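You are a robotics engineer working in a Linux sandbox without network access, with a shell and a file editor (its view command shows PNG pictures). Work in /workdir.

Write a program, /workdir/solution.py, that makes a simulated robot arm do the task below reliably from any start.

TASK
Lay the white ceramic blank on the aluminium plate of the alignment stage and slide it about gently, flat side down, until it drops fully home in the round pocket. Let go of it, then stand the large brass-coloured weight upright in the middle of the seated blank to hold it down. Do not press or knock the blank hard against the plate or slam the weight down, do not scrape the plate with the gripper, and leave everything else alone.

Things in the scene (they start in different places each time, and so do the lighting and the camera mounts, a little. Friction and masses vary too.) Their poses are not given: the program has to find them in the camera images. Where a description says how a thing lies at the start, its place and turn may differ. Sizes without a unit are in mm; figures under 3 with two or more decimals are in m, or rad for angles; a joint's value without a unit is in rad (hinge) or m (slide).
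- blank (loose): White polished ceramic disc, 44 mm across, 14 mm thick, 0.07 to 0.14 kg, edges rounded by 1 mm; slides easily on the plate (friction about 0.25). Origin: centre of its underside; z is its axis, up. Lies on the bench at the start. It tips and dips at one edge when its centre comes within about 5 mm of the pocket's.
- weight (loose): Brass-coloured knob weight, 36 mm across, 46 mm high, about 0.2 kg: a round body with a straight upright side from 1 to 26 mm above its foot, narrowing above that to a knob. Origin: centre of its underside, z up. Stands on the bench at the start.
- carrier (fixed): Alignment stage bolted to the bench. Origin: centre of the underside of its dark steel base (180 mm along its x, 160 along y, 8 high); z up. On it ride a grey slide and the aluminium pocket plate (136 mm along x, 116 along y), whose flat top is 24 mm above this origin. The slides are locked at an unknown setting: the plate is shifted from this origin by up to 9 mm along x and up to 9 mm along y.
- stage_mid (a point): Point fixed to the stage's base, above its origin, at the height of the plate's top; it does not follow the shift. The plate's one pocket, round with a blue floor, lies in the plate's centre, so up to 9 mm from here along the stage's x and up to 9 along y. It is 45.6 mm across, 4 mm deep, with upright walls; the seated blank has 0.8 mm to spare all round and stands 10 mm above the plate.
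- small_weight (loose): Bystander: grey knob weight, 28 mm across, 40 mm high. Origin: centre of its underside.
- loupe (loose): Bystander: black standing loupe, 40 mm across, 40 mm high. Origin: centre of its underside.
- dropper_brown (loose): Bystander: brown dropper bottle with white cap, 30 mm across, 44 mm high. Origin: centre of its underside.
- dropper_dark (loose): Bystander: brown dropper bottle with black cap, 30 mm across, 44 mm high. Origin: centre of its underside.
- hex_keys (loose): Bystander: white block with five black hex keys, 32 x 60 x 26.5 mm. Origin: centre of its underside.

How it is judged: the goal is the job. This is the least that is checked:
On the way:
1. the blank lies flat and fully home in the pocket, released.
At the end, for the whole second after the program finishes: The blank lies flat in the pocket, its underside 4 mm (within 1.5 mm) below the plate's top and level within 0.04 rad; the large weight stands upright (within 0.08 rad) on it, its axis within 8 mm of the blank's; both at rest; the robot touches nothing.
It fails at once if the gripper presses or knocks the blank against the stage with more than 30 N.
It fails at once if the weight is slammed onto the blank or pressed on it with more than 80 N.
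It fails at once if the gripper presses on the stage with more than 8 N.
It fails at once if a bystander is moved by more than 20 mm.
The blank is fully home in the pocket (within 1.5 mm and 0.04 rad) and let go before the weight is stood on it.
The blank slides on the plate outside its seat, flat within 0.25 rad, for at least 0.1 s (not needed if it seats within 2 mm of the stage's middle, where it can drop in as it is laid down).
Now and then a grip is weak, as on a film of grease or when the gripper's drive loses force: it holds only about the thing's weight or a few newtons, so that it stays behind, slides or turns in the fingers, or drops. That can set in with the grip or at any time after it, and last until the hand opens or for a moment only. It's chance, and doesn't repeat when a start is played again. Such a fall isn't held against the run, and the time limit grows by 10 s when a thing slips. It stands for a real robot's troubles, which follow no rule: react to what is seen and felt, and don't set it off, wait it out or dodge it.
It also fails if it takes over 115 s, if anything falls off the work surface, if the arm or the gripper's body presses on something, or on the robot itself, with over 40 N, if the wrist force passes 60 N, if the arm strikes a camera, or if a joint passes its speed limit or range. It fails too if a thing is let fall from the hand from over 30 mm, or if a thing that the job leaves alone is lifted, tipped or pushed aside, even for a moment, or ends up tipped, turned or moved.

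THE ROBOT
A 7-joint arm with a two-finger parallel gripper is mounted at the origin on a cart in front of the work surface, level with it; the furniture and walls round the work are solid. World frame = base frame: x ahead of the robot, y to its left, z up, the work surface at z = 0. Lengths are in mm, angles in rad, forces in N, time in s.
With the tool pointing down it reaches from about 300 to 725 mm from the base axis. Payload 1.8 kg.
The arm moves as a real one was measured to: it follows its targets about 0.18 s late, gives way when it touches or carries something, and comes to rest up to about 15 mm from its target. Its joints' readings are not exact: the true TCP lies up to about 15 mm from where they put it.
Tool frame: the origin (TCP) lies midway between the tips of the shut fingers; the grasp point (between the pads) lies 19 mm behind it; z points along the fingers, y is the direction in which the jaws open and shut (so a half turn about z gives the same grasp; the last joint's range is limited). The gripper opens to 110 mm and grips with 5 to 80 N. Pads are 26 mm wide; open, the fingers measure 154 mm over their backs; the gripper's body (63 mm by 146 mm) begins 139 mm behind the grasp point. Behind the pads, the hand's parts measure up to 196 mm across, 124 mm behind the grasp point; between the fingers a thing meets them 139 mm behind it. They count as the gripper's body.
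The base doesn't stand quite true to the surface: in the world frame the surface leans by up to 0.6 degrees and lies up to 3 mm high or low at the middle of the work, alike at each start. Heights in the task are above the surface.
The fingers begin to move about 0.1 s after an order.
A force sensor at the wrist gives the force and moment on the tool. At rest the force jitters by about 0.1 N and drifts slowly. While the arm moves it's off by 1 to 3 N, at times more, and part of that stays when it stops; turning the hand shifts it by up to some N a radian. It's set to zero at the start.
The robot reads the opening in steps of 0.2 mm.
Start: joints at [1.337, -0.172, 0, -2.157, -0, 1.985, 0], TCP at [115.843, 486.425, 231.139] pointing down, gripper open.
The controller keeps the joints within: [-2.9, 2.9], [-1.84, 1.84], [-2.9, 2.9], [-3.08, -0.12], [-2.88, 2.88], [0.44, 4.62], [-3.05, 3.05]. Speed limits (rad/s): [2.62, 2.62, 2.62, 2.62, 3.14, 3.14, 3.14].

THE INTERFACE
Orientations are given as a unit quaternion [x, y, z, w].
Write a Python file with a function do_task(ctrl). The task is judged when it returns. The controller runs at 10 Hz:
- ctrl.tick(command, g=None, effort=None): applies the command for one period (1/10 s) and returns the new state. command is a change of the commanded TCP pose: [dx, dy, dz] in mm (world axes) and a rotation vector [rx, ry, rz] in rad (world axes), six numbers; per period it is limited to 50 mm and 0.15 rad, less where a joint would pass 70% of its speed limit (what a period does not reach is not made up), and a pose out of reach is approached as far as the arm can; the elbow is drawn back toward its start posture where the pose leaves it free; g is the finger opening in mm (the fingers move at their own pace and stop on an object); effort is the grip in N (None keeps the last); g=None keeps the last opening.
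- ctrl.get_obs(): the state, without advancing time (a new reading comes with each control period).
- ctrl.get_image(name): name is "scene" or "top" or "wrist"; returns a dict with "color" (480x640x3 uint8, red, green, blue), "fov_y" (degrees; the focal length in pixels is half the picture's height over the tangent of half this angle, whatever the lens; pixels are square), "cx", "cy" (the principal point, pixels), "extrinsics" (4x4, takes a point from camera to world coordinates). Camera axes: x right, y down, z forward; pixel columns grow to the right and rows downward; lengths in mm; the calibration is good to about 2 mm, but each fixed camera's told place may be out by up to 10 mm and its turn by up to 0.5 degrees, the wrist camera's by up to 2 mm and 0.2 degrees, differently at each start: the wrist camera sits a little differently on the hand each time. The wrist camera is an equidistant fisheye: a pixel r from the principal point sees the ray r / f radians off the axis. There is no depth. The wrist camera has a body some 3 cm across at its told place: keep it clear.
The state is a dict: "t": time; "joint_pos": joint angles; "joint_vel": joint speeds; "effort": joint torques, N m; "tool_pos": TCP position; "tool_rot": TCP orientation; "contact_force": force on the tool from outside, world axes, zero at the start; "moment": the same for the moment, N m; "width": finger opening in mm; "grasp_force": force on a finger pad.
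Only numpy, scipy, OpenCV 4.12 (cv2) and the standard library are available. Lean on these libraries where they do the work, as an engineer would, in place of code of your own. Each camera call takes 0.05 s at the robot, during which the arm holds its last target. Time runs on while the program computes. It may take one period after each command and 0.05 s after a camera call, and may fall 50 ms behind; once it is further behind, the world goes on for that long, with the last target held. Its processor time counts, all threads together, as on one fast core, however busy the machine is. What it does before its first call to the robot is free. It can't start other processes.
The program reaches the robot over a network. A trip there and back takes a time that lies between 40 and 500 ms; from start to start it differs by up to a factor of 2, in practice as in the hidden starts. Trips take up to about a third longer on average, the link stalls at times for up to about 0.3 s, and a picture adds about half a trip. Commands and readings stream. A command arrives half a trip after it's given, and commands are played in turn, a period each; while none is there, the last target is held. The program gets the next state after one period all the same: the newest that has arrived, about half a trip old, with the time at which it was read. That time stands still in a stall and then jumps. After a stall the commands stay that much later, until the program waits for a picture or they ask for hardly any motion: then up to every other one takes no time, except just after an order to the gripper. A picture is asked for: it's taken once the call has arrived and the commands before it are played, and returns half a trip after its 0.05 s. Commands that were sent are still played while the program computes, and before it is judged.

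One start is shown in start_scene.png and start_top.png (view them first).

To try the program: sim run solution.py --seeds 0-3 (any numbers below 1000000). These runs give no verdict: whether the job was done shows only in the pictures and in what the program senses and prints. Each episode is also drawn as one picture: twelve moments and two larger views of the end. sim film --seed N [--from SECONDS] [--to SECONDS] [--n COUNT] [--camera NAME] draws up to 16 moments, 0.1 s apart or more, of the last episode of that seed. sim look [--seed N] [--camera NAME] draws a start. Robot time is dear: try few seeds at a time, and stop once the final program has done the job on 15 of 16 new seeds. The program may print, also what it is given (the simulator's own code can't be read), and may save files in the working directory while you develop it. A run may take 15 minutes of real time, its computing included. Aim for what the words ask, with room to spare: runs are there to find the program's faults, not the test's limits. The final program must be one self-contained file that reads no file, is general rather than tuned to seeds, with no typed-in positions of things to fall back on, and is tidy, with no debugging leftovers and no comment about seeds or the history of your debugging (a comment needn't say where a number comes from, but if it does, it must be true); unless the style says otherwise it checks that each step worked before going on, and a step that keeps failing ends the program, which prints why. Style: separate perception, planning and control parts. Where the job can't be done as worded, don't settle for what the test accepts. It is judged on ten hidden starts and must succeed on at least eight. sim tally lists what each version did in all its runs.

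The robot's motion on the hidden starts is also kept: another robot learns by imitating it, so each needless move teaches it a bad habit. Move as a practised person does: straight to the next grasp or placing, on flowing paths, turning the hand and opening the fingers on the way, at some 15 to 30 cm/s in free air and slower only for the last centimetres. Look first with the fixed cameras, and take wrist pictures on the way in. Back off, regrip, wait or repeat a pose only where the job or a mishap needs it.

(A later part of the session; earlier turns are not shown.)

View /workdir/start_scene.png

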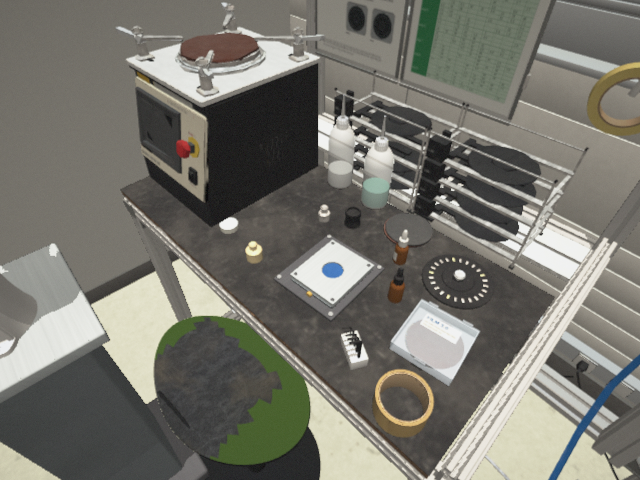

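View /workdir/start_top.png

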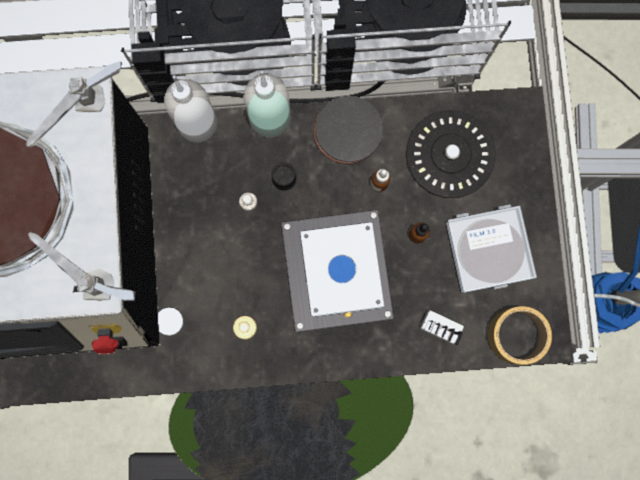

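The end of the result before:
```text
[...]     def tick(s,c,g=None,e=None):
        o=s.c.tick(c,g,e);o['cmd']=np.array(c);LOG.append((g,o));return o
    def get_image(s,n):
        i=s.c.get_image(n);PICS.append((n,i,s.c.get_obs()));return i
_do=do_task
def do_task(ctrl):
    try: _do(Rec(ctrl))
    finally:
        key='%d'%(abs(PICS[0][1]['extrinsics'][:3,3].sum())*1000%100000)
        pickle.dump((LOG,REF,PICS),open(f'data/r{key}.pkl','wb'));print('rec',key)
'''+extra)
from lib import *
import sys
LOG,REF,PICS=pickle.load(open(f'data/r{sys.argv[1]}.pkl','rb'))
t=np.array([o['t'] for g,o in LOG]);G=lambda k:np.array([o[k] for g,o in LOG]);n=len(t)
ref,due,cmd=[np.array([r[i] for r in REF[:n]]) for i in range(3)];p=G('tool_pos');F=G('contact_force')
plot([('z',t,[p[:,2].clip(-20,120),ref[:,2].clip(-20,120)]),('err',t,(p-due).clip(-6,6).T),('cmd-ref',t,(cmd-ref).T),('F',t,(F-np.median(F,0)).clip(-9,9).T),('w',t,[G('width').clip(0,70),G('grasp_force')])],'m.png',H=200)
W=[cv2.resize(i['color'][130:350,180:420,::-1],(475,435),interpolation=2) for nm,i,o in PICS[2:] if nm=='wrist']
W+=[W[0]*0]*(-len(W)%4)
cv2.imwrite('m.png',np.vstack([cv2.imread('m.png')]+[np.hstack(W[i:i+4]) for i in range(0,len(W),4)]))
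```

View /workdir/m.png

```bash
cd /workdir && python3 -c "
import pickle,numpy as np
np.set_printoptions(precision=1,suppress=True)
L,R,P=pickle.load(open('data/r93811.pkl','rb'))
for g,o in L:
    if 6.5<o['t']<23: print(round(o['t'],1),g,round(o['width'],1),round(o['grasp_force'],1),np.array(o['tool_pos']),np.array(o['contact_force']))
"
```

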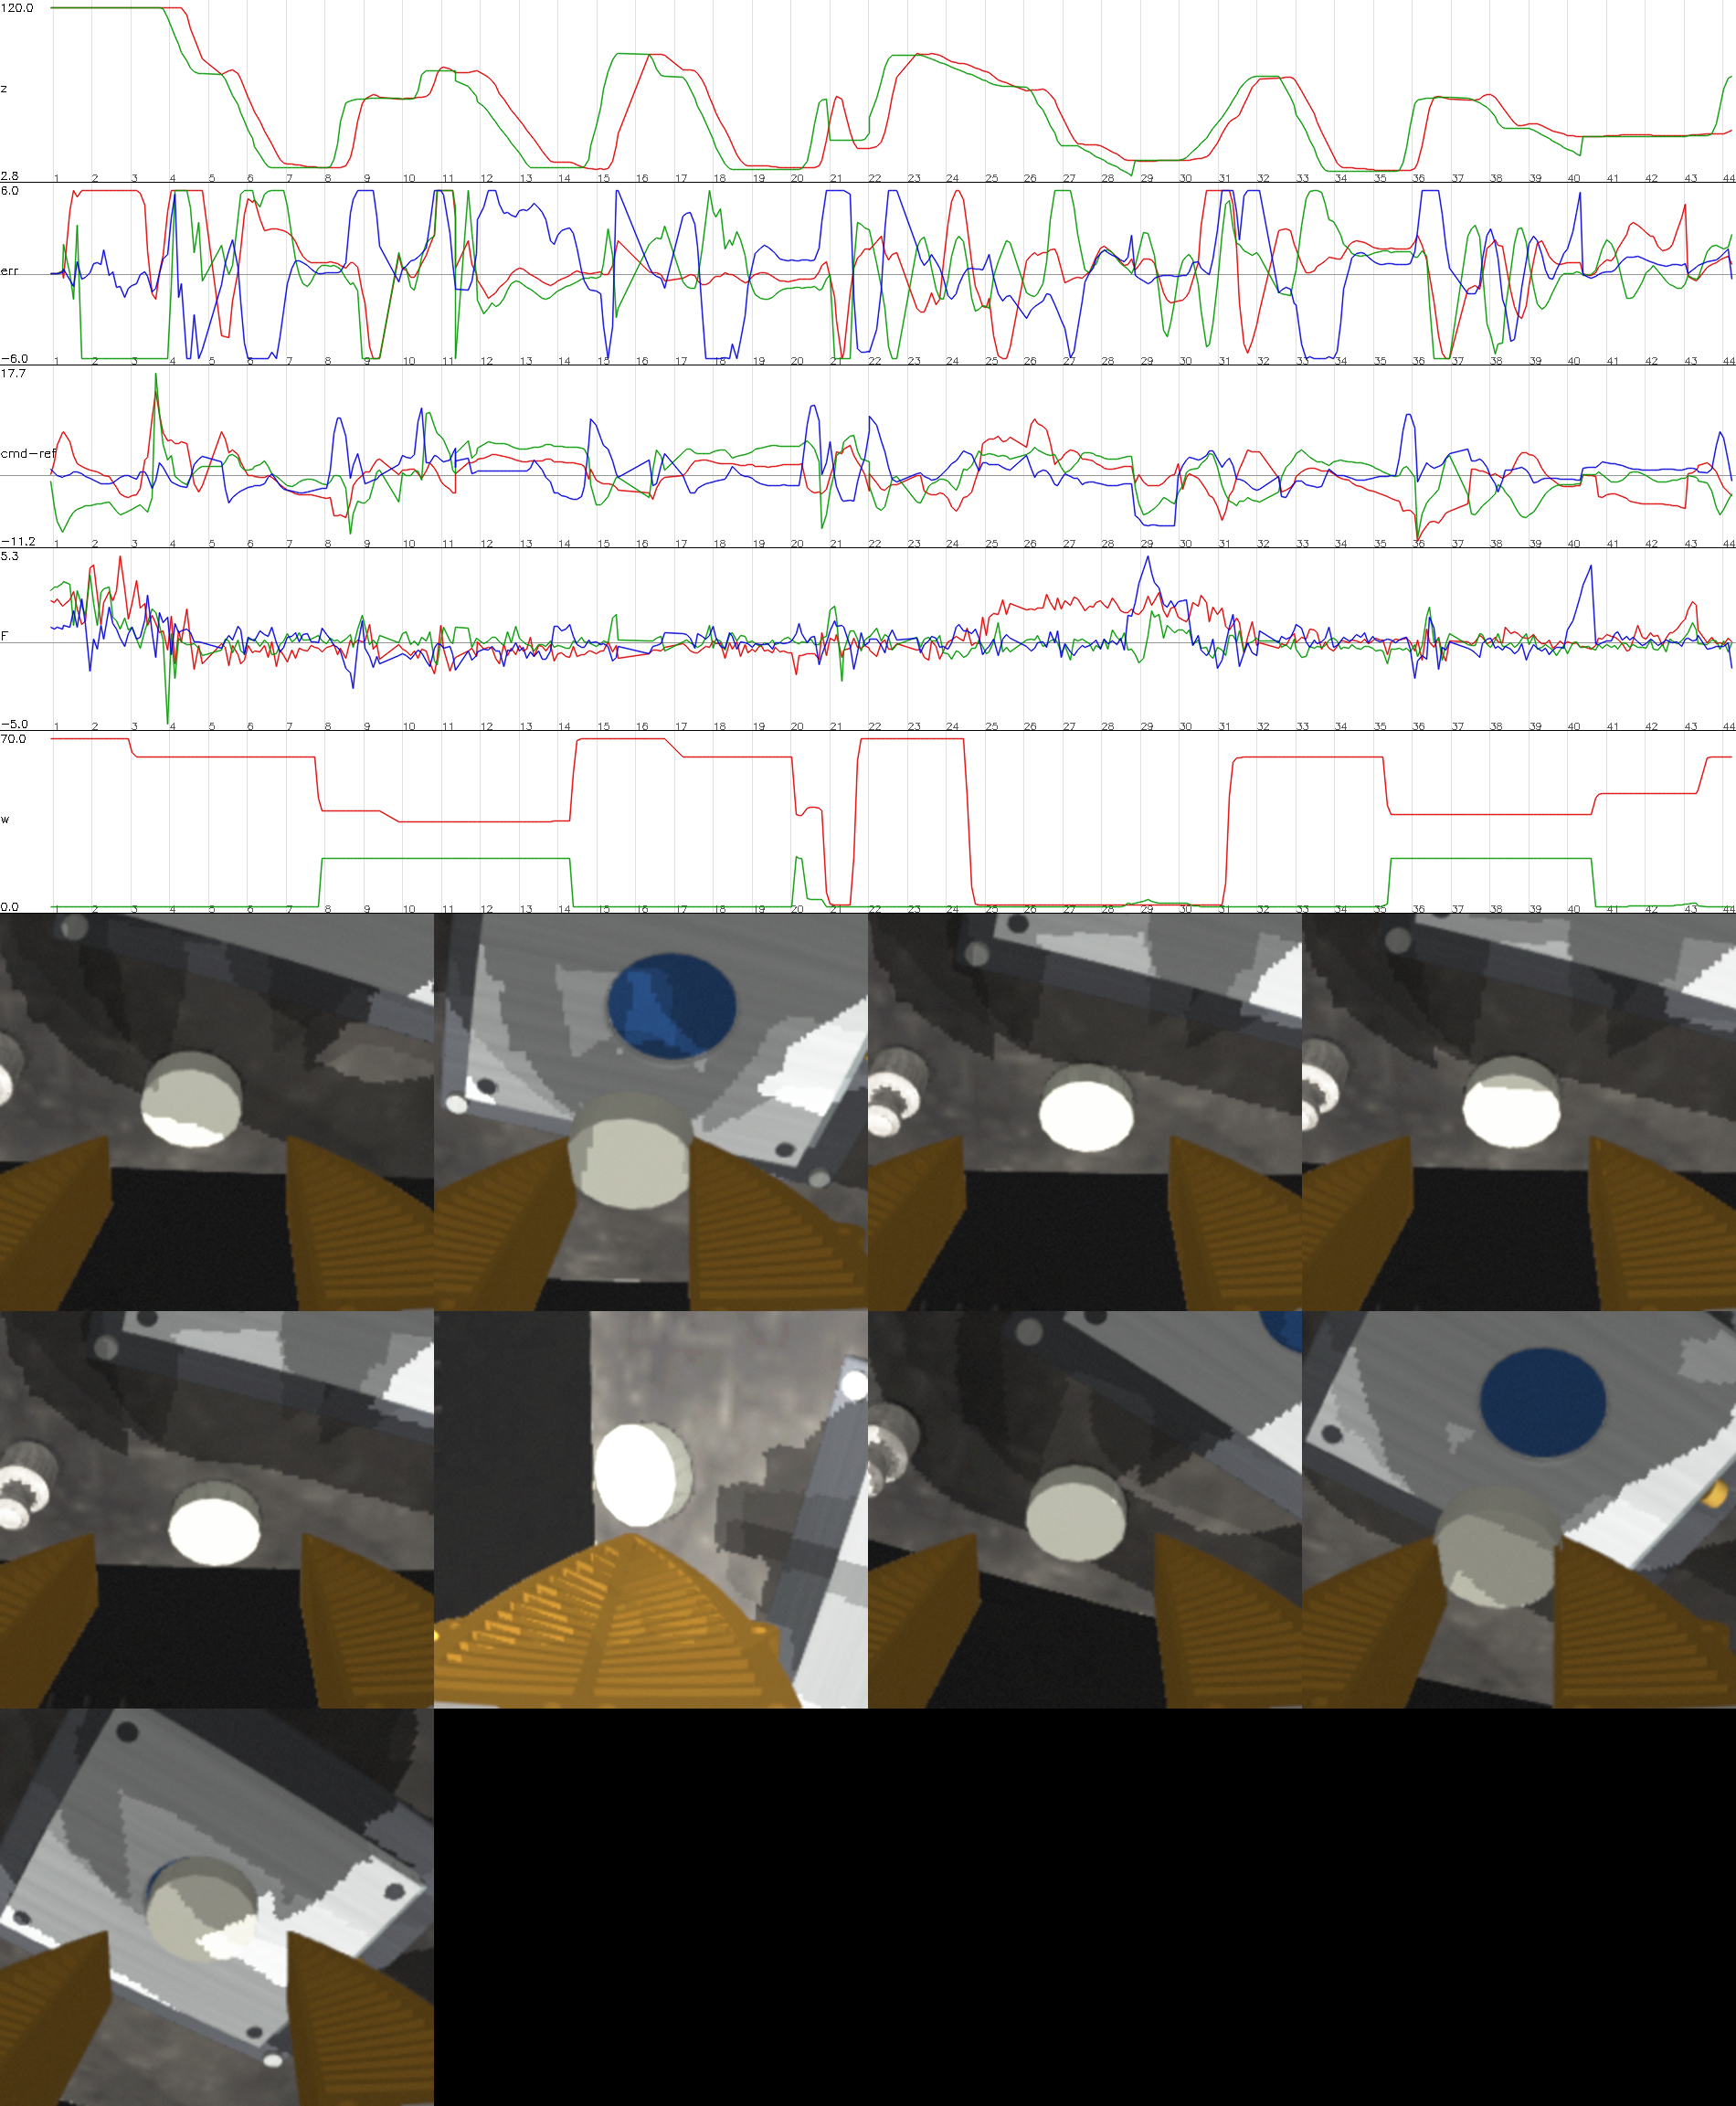

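```text
6.5 62.0 62.0 0.0 [597.1 -81.8  29.3] [-3.5 -3.1 -0.6]
6.6 62.0 62.0 0.0 [596.6 -78.6  24.5] [-2.5 -3.8  0. ]
6.7 62.0 62.0 0.0 [596.2 -74.3  18.3] [-4.  -3.8 -1. ]
6.8 62.0 62.0 0.0 [595.8 -71.5  14.2] [-3.  -3.2 -1.5]
6.9 62.0 62.0 0.0 [595.5 -70.2  11.6] [-3.3 -3.  -1.2]
7.0 62.0 62.0 0.0 [595.3 -70.6  10.9] [-3.7 -2.5 -0.6]
7.1 62.0 62.0 0.0 [594.9 -72.   10.6] [-3.1 -3.  -0.5]
7.2 62.0 62.0 0.0 [594.5 -73.1  10.3] [-3.6 -2.8 -0.3]
7.3 62.0 62.0 0.0 [593.9 -74.    9.9] [-2.9 -2.4 -0.9]
7.4 62.0 62.0 0.0 [593.4 -74.4   9.5] [-3.  -2.9 -0.4]
7.5 0 62.0 0.0 [593.1 -74.6   9.1] [-3.1 -2.9 -0.4]
7.6 0 62.0 0.0 [593.  -74.2   8.8] [-2.8 -2.8 -0.9]
7.7 0 62.0 0.0 [593.  -73.6   8.5] [-2.9 -2.7 -0.9]
7.8 0 45.0 0.0 [593.  -73.2   8.4] [-2.9 -2.6 -1. ]
7.9 0 39.9 20.0 [593.  -73.    8.4] [-3.2 -3.  -0. ]
8.0 0 39.9 20.0 [593.  -73.    8.4] [-2.9 -3.1 -0.4]
8.1 0 39.9 20.0 [593.1 -73.    8.5] [-2.8 -2.8 -0.7]
8.2 0 39.9 20.0 [593.  -73.    8.4] [-2.7 -3.  -1.1]
8.3 0 39.9 20.0 [592.9 -73.1   8.5] [-3.3 -2.9 -1.2]
8.4 0 39.9 20.0 [592.8 -73.3   8.5] [-2.9 -3.1 -1.4]
8.5 0 39.9 20.0 [592.6 -73.9   9.4] [-3.6 -2.8 -2.5]
8.7 0 39.9 20.0 [593.  -74.3  15.4] [-2.4 -2.6 -2.8]
8.7 0 39.9 20.0 [593.  -74.   22.7] [-2.7 -3.4 -3.7]
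8.8 0 39.9 20.0 [592.6 -74.5  40.8] [-2.4 -2.2 -1.1]
8.9 0 39.9 20.0 [590.4 -82.5  52.7] [-2.5 -1.4  0.4]
9.0 0 39.9 20.0 [587.6 -93.1  56. ] [-2.5 -2.1 -1.3]
9.1 0 39.9 20.0 [ 581.5 -111.    58. ] [-1.5 -3.2 -1.8]
9.2 0 39.9 20.0 [ 576.5 -125.6   58.9] [-3.  -2.9 -2.5]
9.3 0 39.9 20.0 [ 572.8 -138.6   58.4] [-2.7 -3.2 -1.8]
9.4 0 39.9 20.0 [ 569.6 -150.1   57.2] [-3.6 -2.6 -2.3]
9.9 0 35.3 20.0 [ 564.1 -178.4   55.9] [-2.7 -3.1 -1.7]
10.0 0 35.3 20.0 [ 564.5 -177.9   56.3] [-3.  -2.5 -1.6]
10.1 0 35.3 20.0 [ 564.4 -178.    56.4] [-3.1 -2.4 -1.7]
10.2 0 35.3 20.0 [ 563.9 -179.4   56.8] [-3.4 -3.2 -1.9]
10.3 0 35.3 20.0 [ 563.9 -179.6   56.9] [-3.1 -2.9 -1.7]
10.4 0 35.3 20.0 [ 564.4 -178.5   57.1] [-3.5 -3.3 -1.4]
10.5 0 35.3 20.0 [ 564.9 -177.3   57.3] [-3.  -2.7 -1.6]
10.6 0 35.3 20.0 [ 565.5 -176.3   57.7] [-3.1 -3.  -2. ]
10.7 0 35.3 20.0 [ 566.2 -175.9   59.7] [-3.8 -2.4 -2.4]
10.8 0 35.3 20.0 [ 567.  -175.7   67.5] [-4.5 -4.2 -1.3]
10.9 0 35.3 20.0 [ 570.9 -170.8   73.8] [-3.6 -4.4 -1. ]
11.0 0 35.3 20.0 [ 574.9 -158.8   77.6] [-1.5 -3.  -1.1]
11.1 0 35.3 20.0 [ 577.3 -149.7   78.3] [-3.  -2.1 -1.3]
11.2 0 35.3 20.0 [ 583.3 -124.9   77. ] [-4.3 -3.  -1.1]
11.3 0 35.3 20.0 [ 585.9 -112.6   75.6] [-3.8 -3.2 -1.6]
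11.4 0 35.3 20.0 [ 587.6 -102.8   74.6] [-3.5 -2.1 -2.6]
11.4 0 35.3 20.0 [ 587.6 -102.8   74.6] [-3.5 -2.1 -2.6]
11.4 0 35.3 20.0 [ 587.6 -102.8   74.6] [-3.5 -2.1 -2.6]
11.7 0 35.3 20.0 [592.  -76.8  74.7] [-3.1 -2.2 -1.4]
11.8 0 35.3 20.0 [591.9 -76.7  75.3] [-2.9 -3.3 -2. ]
11.9 0 35.3 20.0 [592.  -76.8  75.7] [-3.4 -2.8 -1.7]
11.9 0 35.3 20.0 [592.1 -76.8  75.6] [-2.5 -2.9 -1.5]
12.1 0 35.3 20.0 [591.6 -76.9  73.5] [-3.  -3.1 -1.3]
12.2 0 35.3 20.0 [591.1 -76.1  71.5] [-2.9 -3.  -1.4]
12.3 0 35.3 20.0 [591.4 -75.3  68.7] [-2.9 -2.7 -1.2]
12.4 0 35.3 20.0 [591.7 -75.4  65.3] [-3.5 -2.7 -1.4]
12.5 0 35.3 20.0 [592.  -75.2  60. ] [-3.9 -3.  -1.4]
12.6 0 35.3 20.0 [592.3 -74.7  55.8] [-2.7 -3.2 -2.4]
12.7 0 35.3 20.0 [592.6 -74.1  52.3] [-3.4 -2.4 -1.4]
12.8 0 35.3 20.0 [593.  -73.6  48.5] [-2.9 -3.1 -1.5]
12.9 0 35.3 20.0 [593.3 -73.5  44.7] [-3.3 -2.1 -0.9]
13.0 0 35.3 20.0 [593.4 -73.5  41.6] [-2.7 -2.8 -1.5]
13.1 0 35.3 20.0 [593.4 -73.7  38.1] [-3.1 -3.  -1.2]
13.2 0 35.3 20.0 [593.2 -73.9  34.4] [-3.  -3.2 -1.9]
13.3 0 35.3 20.0 [593.  -74.1  31. ] [-2.3 -3.2 -1.5]
13.4 0 35.3 20.0 [592.9 -74.3  27.7] [-3.4 -3.6 -1.8]
13.5 0 35.3 20.0 [592.6 -74.5  23.8] [-2.8 -3.2 -1.5]
13.6 0 35.3 20.0 [592.4 -74.7  19.9] [-2.8 -3.2 -1.9]
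13.7 0 35.3 20.0 [592.3 -74.8  16.2] [-3.1 -3.3 -1.9]
13.8 0 35.3 20.0 [592.2 -74.6  12.9] [-2.7 -2.9 -1.4]
13.9 72.0 35.6 20.0 [592.3 -74.4  11.7] [-3.7 -3.3  0.1]
14.0 72.0 35.6 20.0 [592.6 -74.2  11.8] [-3.3 -3.2  0. ]
14.1 72.0 35.5 20.0 [592.7 -74.1  11.8] [-3.2 -3.3 -0.2]
14.2 72.0 35.5 20.0 [592.8 -73.9  11.9] [-3.4 -3.4 -0.1]
14.3 72.0 35.5 20.0 [592.9 -73.8  11.8] [-3.5 -3.4  0.2]
14.4 72.0 55.4 0.0 [593.1 -73.7  11.4] [-2.8 -2.9 -0.6]
14.5 72.0 69.1 0.0 [593.2 -73.6  10.3] [-3.4 -3.  -1. ]
14.6 72.0 71.8 0.0 [593.1 -73.3   8.7] [-3.3 -2.7 -1.2]
14.7 72.0 71.9 0.0 [593.1 -73.3   7.9] [-3.3 -3.  -1.2]
14.8 72.0 71.9 0.0 [593.1 -73.2   7.4] [-3.1 -3.  -0.8]
14.8 72.0 71.9 0.0 [593.1 -73.2   7.3] [-3.1 -3.1 -0.9]
15.0 72.0 71.9 0.0 [593.1 -73.3   7.3] [-3.3 -3.3 -0.9]
15.1 72.0 71.9 0.0 [593.2 -73.3   7.3] [-3.1 -3.1 -1. ]
15.2 72.0 71.9 0.0 [593.1 -73.3   7.3] [-3.1 -3.  -1. ]
15.3 72.0 71.9 0.0 [593.4 -73.6   7.9] [-2.5 -3.  -1.2]
15.4 72.0 71.9 0.0 [594.  -75.5  13. ] [-3.2 -1.5 -2.1]
15.5 72.0 71.9 0.0 [595.2 -79.9  23.4] [-2.8 -1.3 -1.9]
15.6 72.0 71.9 0.0 [596.2 -84.1  31.9] [-3.6 -2.9 -1.2]
16.4 72.0 71.9 0.0 [ 596.7 -123.    87.4] [-3.3 -3.  -1.6]
16.4 72.0 71.9 0.0 [ 596.7 -123.    87.4] [-3.  -3.  -1.1]
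16.5 62.0 71.9 0.0 [ 596.6 -123.1   87.3] [-3.  -2.8 -1.1]
16.6 62.0 71.9 0.0 [ 596.6 -123.2   87.3] [-3.1 -2.7 -1. ]
16.7 62.0 71.4 0.0 [ 596.1 -122.3   86.7] [-2.9 -3.6 -0.3]
17.2 62.0 62.0 0.0 [ 594.3 -109.2   76.7] [-2.7 -3.  -0.4]
17.3 62.0 62.0 0.0 [ 594.4 -109.2   76.7] [-2.8 -2.9 -0.4]
17.4 62.0 62.0 0.0 [ 594.5 -109.3   76.6] [-3.1 -3.1 -0.6]
17.5 62.0 62.0 0.0 [ 594.4 -109.2   75.7] [-3.2 -3.2 -1.3]
17.6 62.0 62.0 0.0 [ 594.1 -108.5   74. ] [-3.2 -3.4 -0.4]
17.7 62.0 62.0 0.0 [ 593.8 -106.3   69.4] [-3.  -3.2 -0.6]
17.8 62.0 62.0 0.0 [ 593.8 -104.1   64.5] [-2.8 -2.7 -0.7]
17.9 62.0 62.0 0.0 [ 593.9 -100.9   57.2] [-2.9 -2.  -0.5]
18.0 62.0 62.0 0.0 [593.9 -98.5  51.7] [-2.5 -3.4  0.1]
18.1 62.0 62.0 0.0 [593.8 -96.2  46.6] [-2.6 -2.8 -0.6]
18.2 62.0 62.0 0.0 [593.6 -92.8  40. ] [-2.6 -3.  -1.1]
18.3 62.0 62.0 0.0 [593.4 -89.8  34.7] [-3.6 -3.5 -1.3]
18.4 62.0 62.0 0.0 [593.  -86.1  28.6] [-2.6 -2.5 -0.3]
18.5 62.0 62.0 0.0 [592.7 -83.4  24.2] [-3.  -2.5 -0.5]
18.6 62.0 62.0 0.0 [592.3 -79.4  17.4] [-2.5 -3.  -1.3]
18.7 62.0 62.0 0.0 [591.9 -77.   13. ] [-3.4 -2.6 -0.9]
18.8 62.0 62.0 0.0 [591.4 -75.6  10.2] [-2.7 -2.7 -1. ]
18.9 62.0 62.0 0.0 [591.4 -75.5   9.6] [-3.2 -3.1 -1. ]
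19.0 62.0 62.0 0.0 [591.7 -75.7   9.6] [-3.  -3.  -1.2]
19.1 62.0 62.0 0.0 [591.8 -75.8   9.6] [-3.2 -3.1 -1. ]
19.2 62.0 62.0 0.0 [591.9 -75.8   9.5] [-2.7 -3.3 -1.1]
19.3 62.0 62.0 0.0 [591.9 -75.7   9.4] [-3.1 -3.1 -1.1]
19.4 62.0 62.0 0.0 [591.8 -75.6   9.2] [-3.  -3.2 -1. ]
19.5 62.0 62.0 0.0 [591.6 -75.4   8.8] [-3.2 -2.9 -1.3]
19.6 62.0 62.0 0.0 [591.5 -75.2   8.6] [-2.9 -3.2 -0.9]
19.7 62.0 62.0 0.0 [591.3 -74.9   8.2] [-3.1 -3.1 -1. ]
19.8 0 62.0 0.0 [591.3 -74.8   8.2] [-3.1 -2.8 -1. ]
19.9 0 62.0 0.0 [591.3 -74.8   8.1] [-3.2 -2.7 -0.9]
20.0 0 62.0 0.0 [591.3 -74.8   8.1] [-3.2 -2.9 -0.8]
20.1 0 38.1 20.7 [591.4 -74.7   8.1] [-4.5 -3.1 -0.4]
20.2 0 37.8 20.0 [591.4 -74.7   8.1] [-3.4 -3.1  0.2]
20.3 0 37.8 20.0 [591.4 -74.7   8.1] [-3.4 -3.  -0.4]
20.4 0 41.1 3.1 [591.4 -74.7   8.1] [-3.3 -3.1 -0.9]
20.5 0 41.2 3.0 [591.4 -74.7   8. ] [-3.2 -2.8 -0.6]
20.6 0 41.2 3.0 [591.5 -74.6   8.1] [-3.3 -3.2 -0.6]
20.7 0 41.1 3.0 [592.  -74.9   9.2] [-3.6 -3.2 -2.3]
20.8 0 39.9 2.9 [592.4 -74.8  13.6] [-2.  -2.8 -1.7]
20.9 0 5.8 0.0 [592.7 -74.1  27. ] [-3.3 -2.7 -1. ]
21.0 0 0.8 0.0 [592.5 -74.2  41.3] [-2.3 -1.1 -0.2]
21.1 0 0.5 0.0 [591.1 -80.9  54.4] [-2.5 -0.8  0.4]
21.2 0 0.5 0.0 [589.5 -88.5  57.9] [-2.1 -1.5  0.1]
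21.3 72.0 0.5 0.0 [586.4 -99.7  55.7] [-3.5 -5.4  0.1]
21.4 72.0 0.5 0.0 [587.1 -96.2  50.3] [-3.  -3.6  0. ]
21.5 72.0 0.5 0.0 [591.4 -80.2  32.8] [-2.9 -2.3 -1.2]
21.6 72.0 20.3 0.0 [593.2 -73.4  25.4] [-2.3 -2.4 -2.6]
21.7 72.0 60.6 0.0 [593.9 -70.5  21.7] [-2.9 -2.8 -1.6]
21.8 72.0 70.0 0.0 [594.2 -70.6  21.5] [-2.9 -3.6 -0.3]
21.9 72.0 71.8 0.0 [594.6 -70.9  21.5] [-2.7 -2.9 -1.1]
22.0 72.0 71.9 0.0 [594.5 -71.   21.5] [-2.9 -2.7 -0.9]
22.0 72.0 71.9 0.0 [594.5 -71.   21.5] [-3.  -2.7 -0.7]
22.2 72.0 71.9 0.0 [595.1 -73.4  23.1] [-3.4 -2.2 -0.7]
22.3 72.0 71.9 0.0 [595.5 -75.1  26.2] [-2.6 -3.  -1.1]
22.4 72.0 71.9 0.0 [594.4 -77.4  32.9] [-2.4 -2.6 -1.6]
22.5 72.0 71.9 0.0 [594.  -82.6  44.1] [-3.  -2.7 -0.6]
22.6 72.0 71.9 0.0 [594.8 -90.8  58. ] [-3.  -3.5 -0.2]
22.7 72.0 71.9 0.0 [ 595.6 -100.9   71. ] [-2.6 -3.2 -0.8]
```

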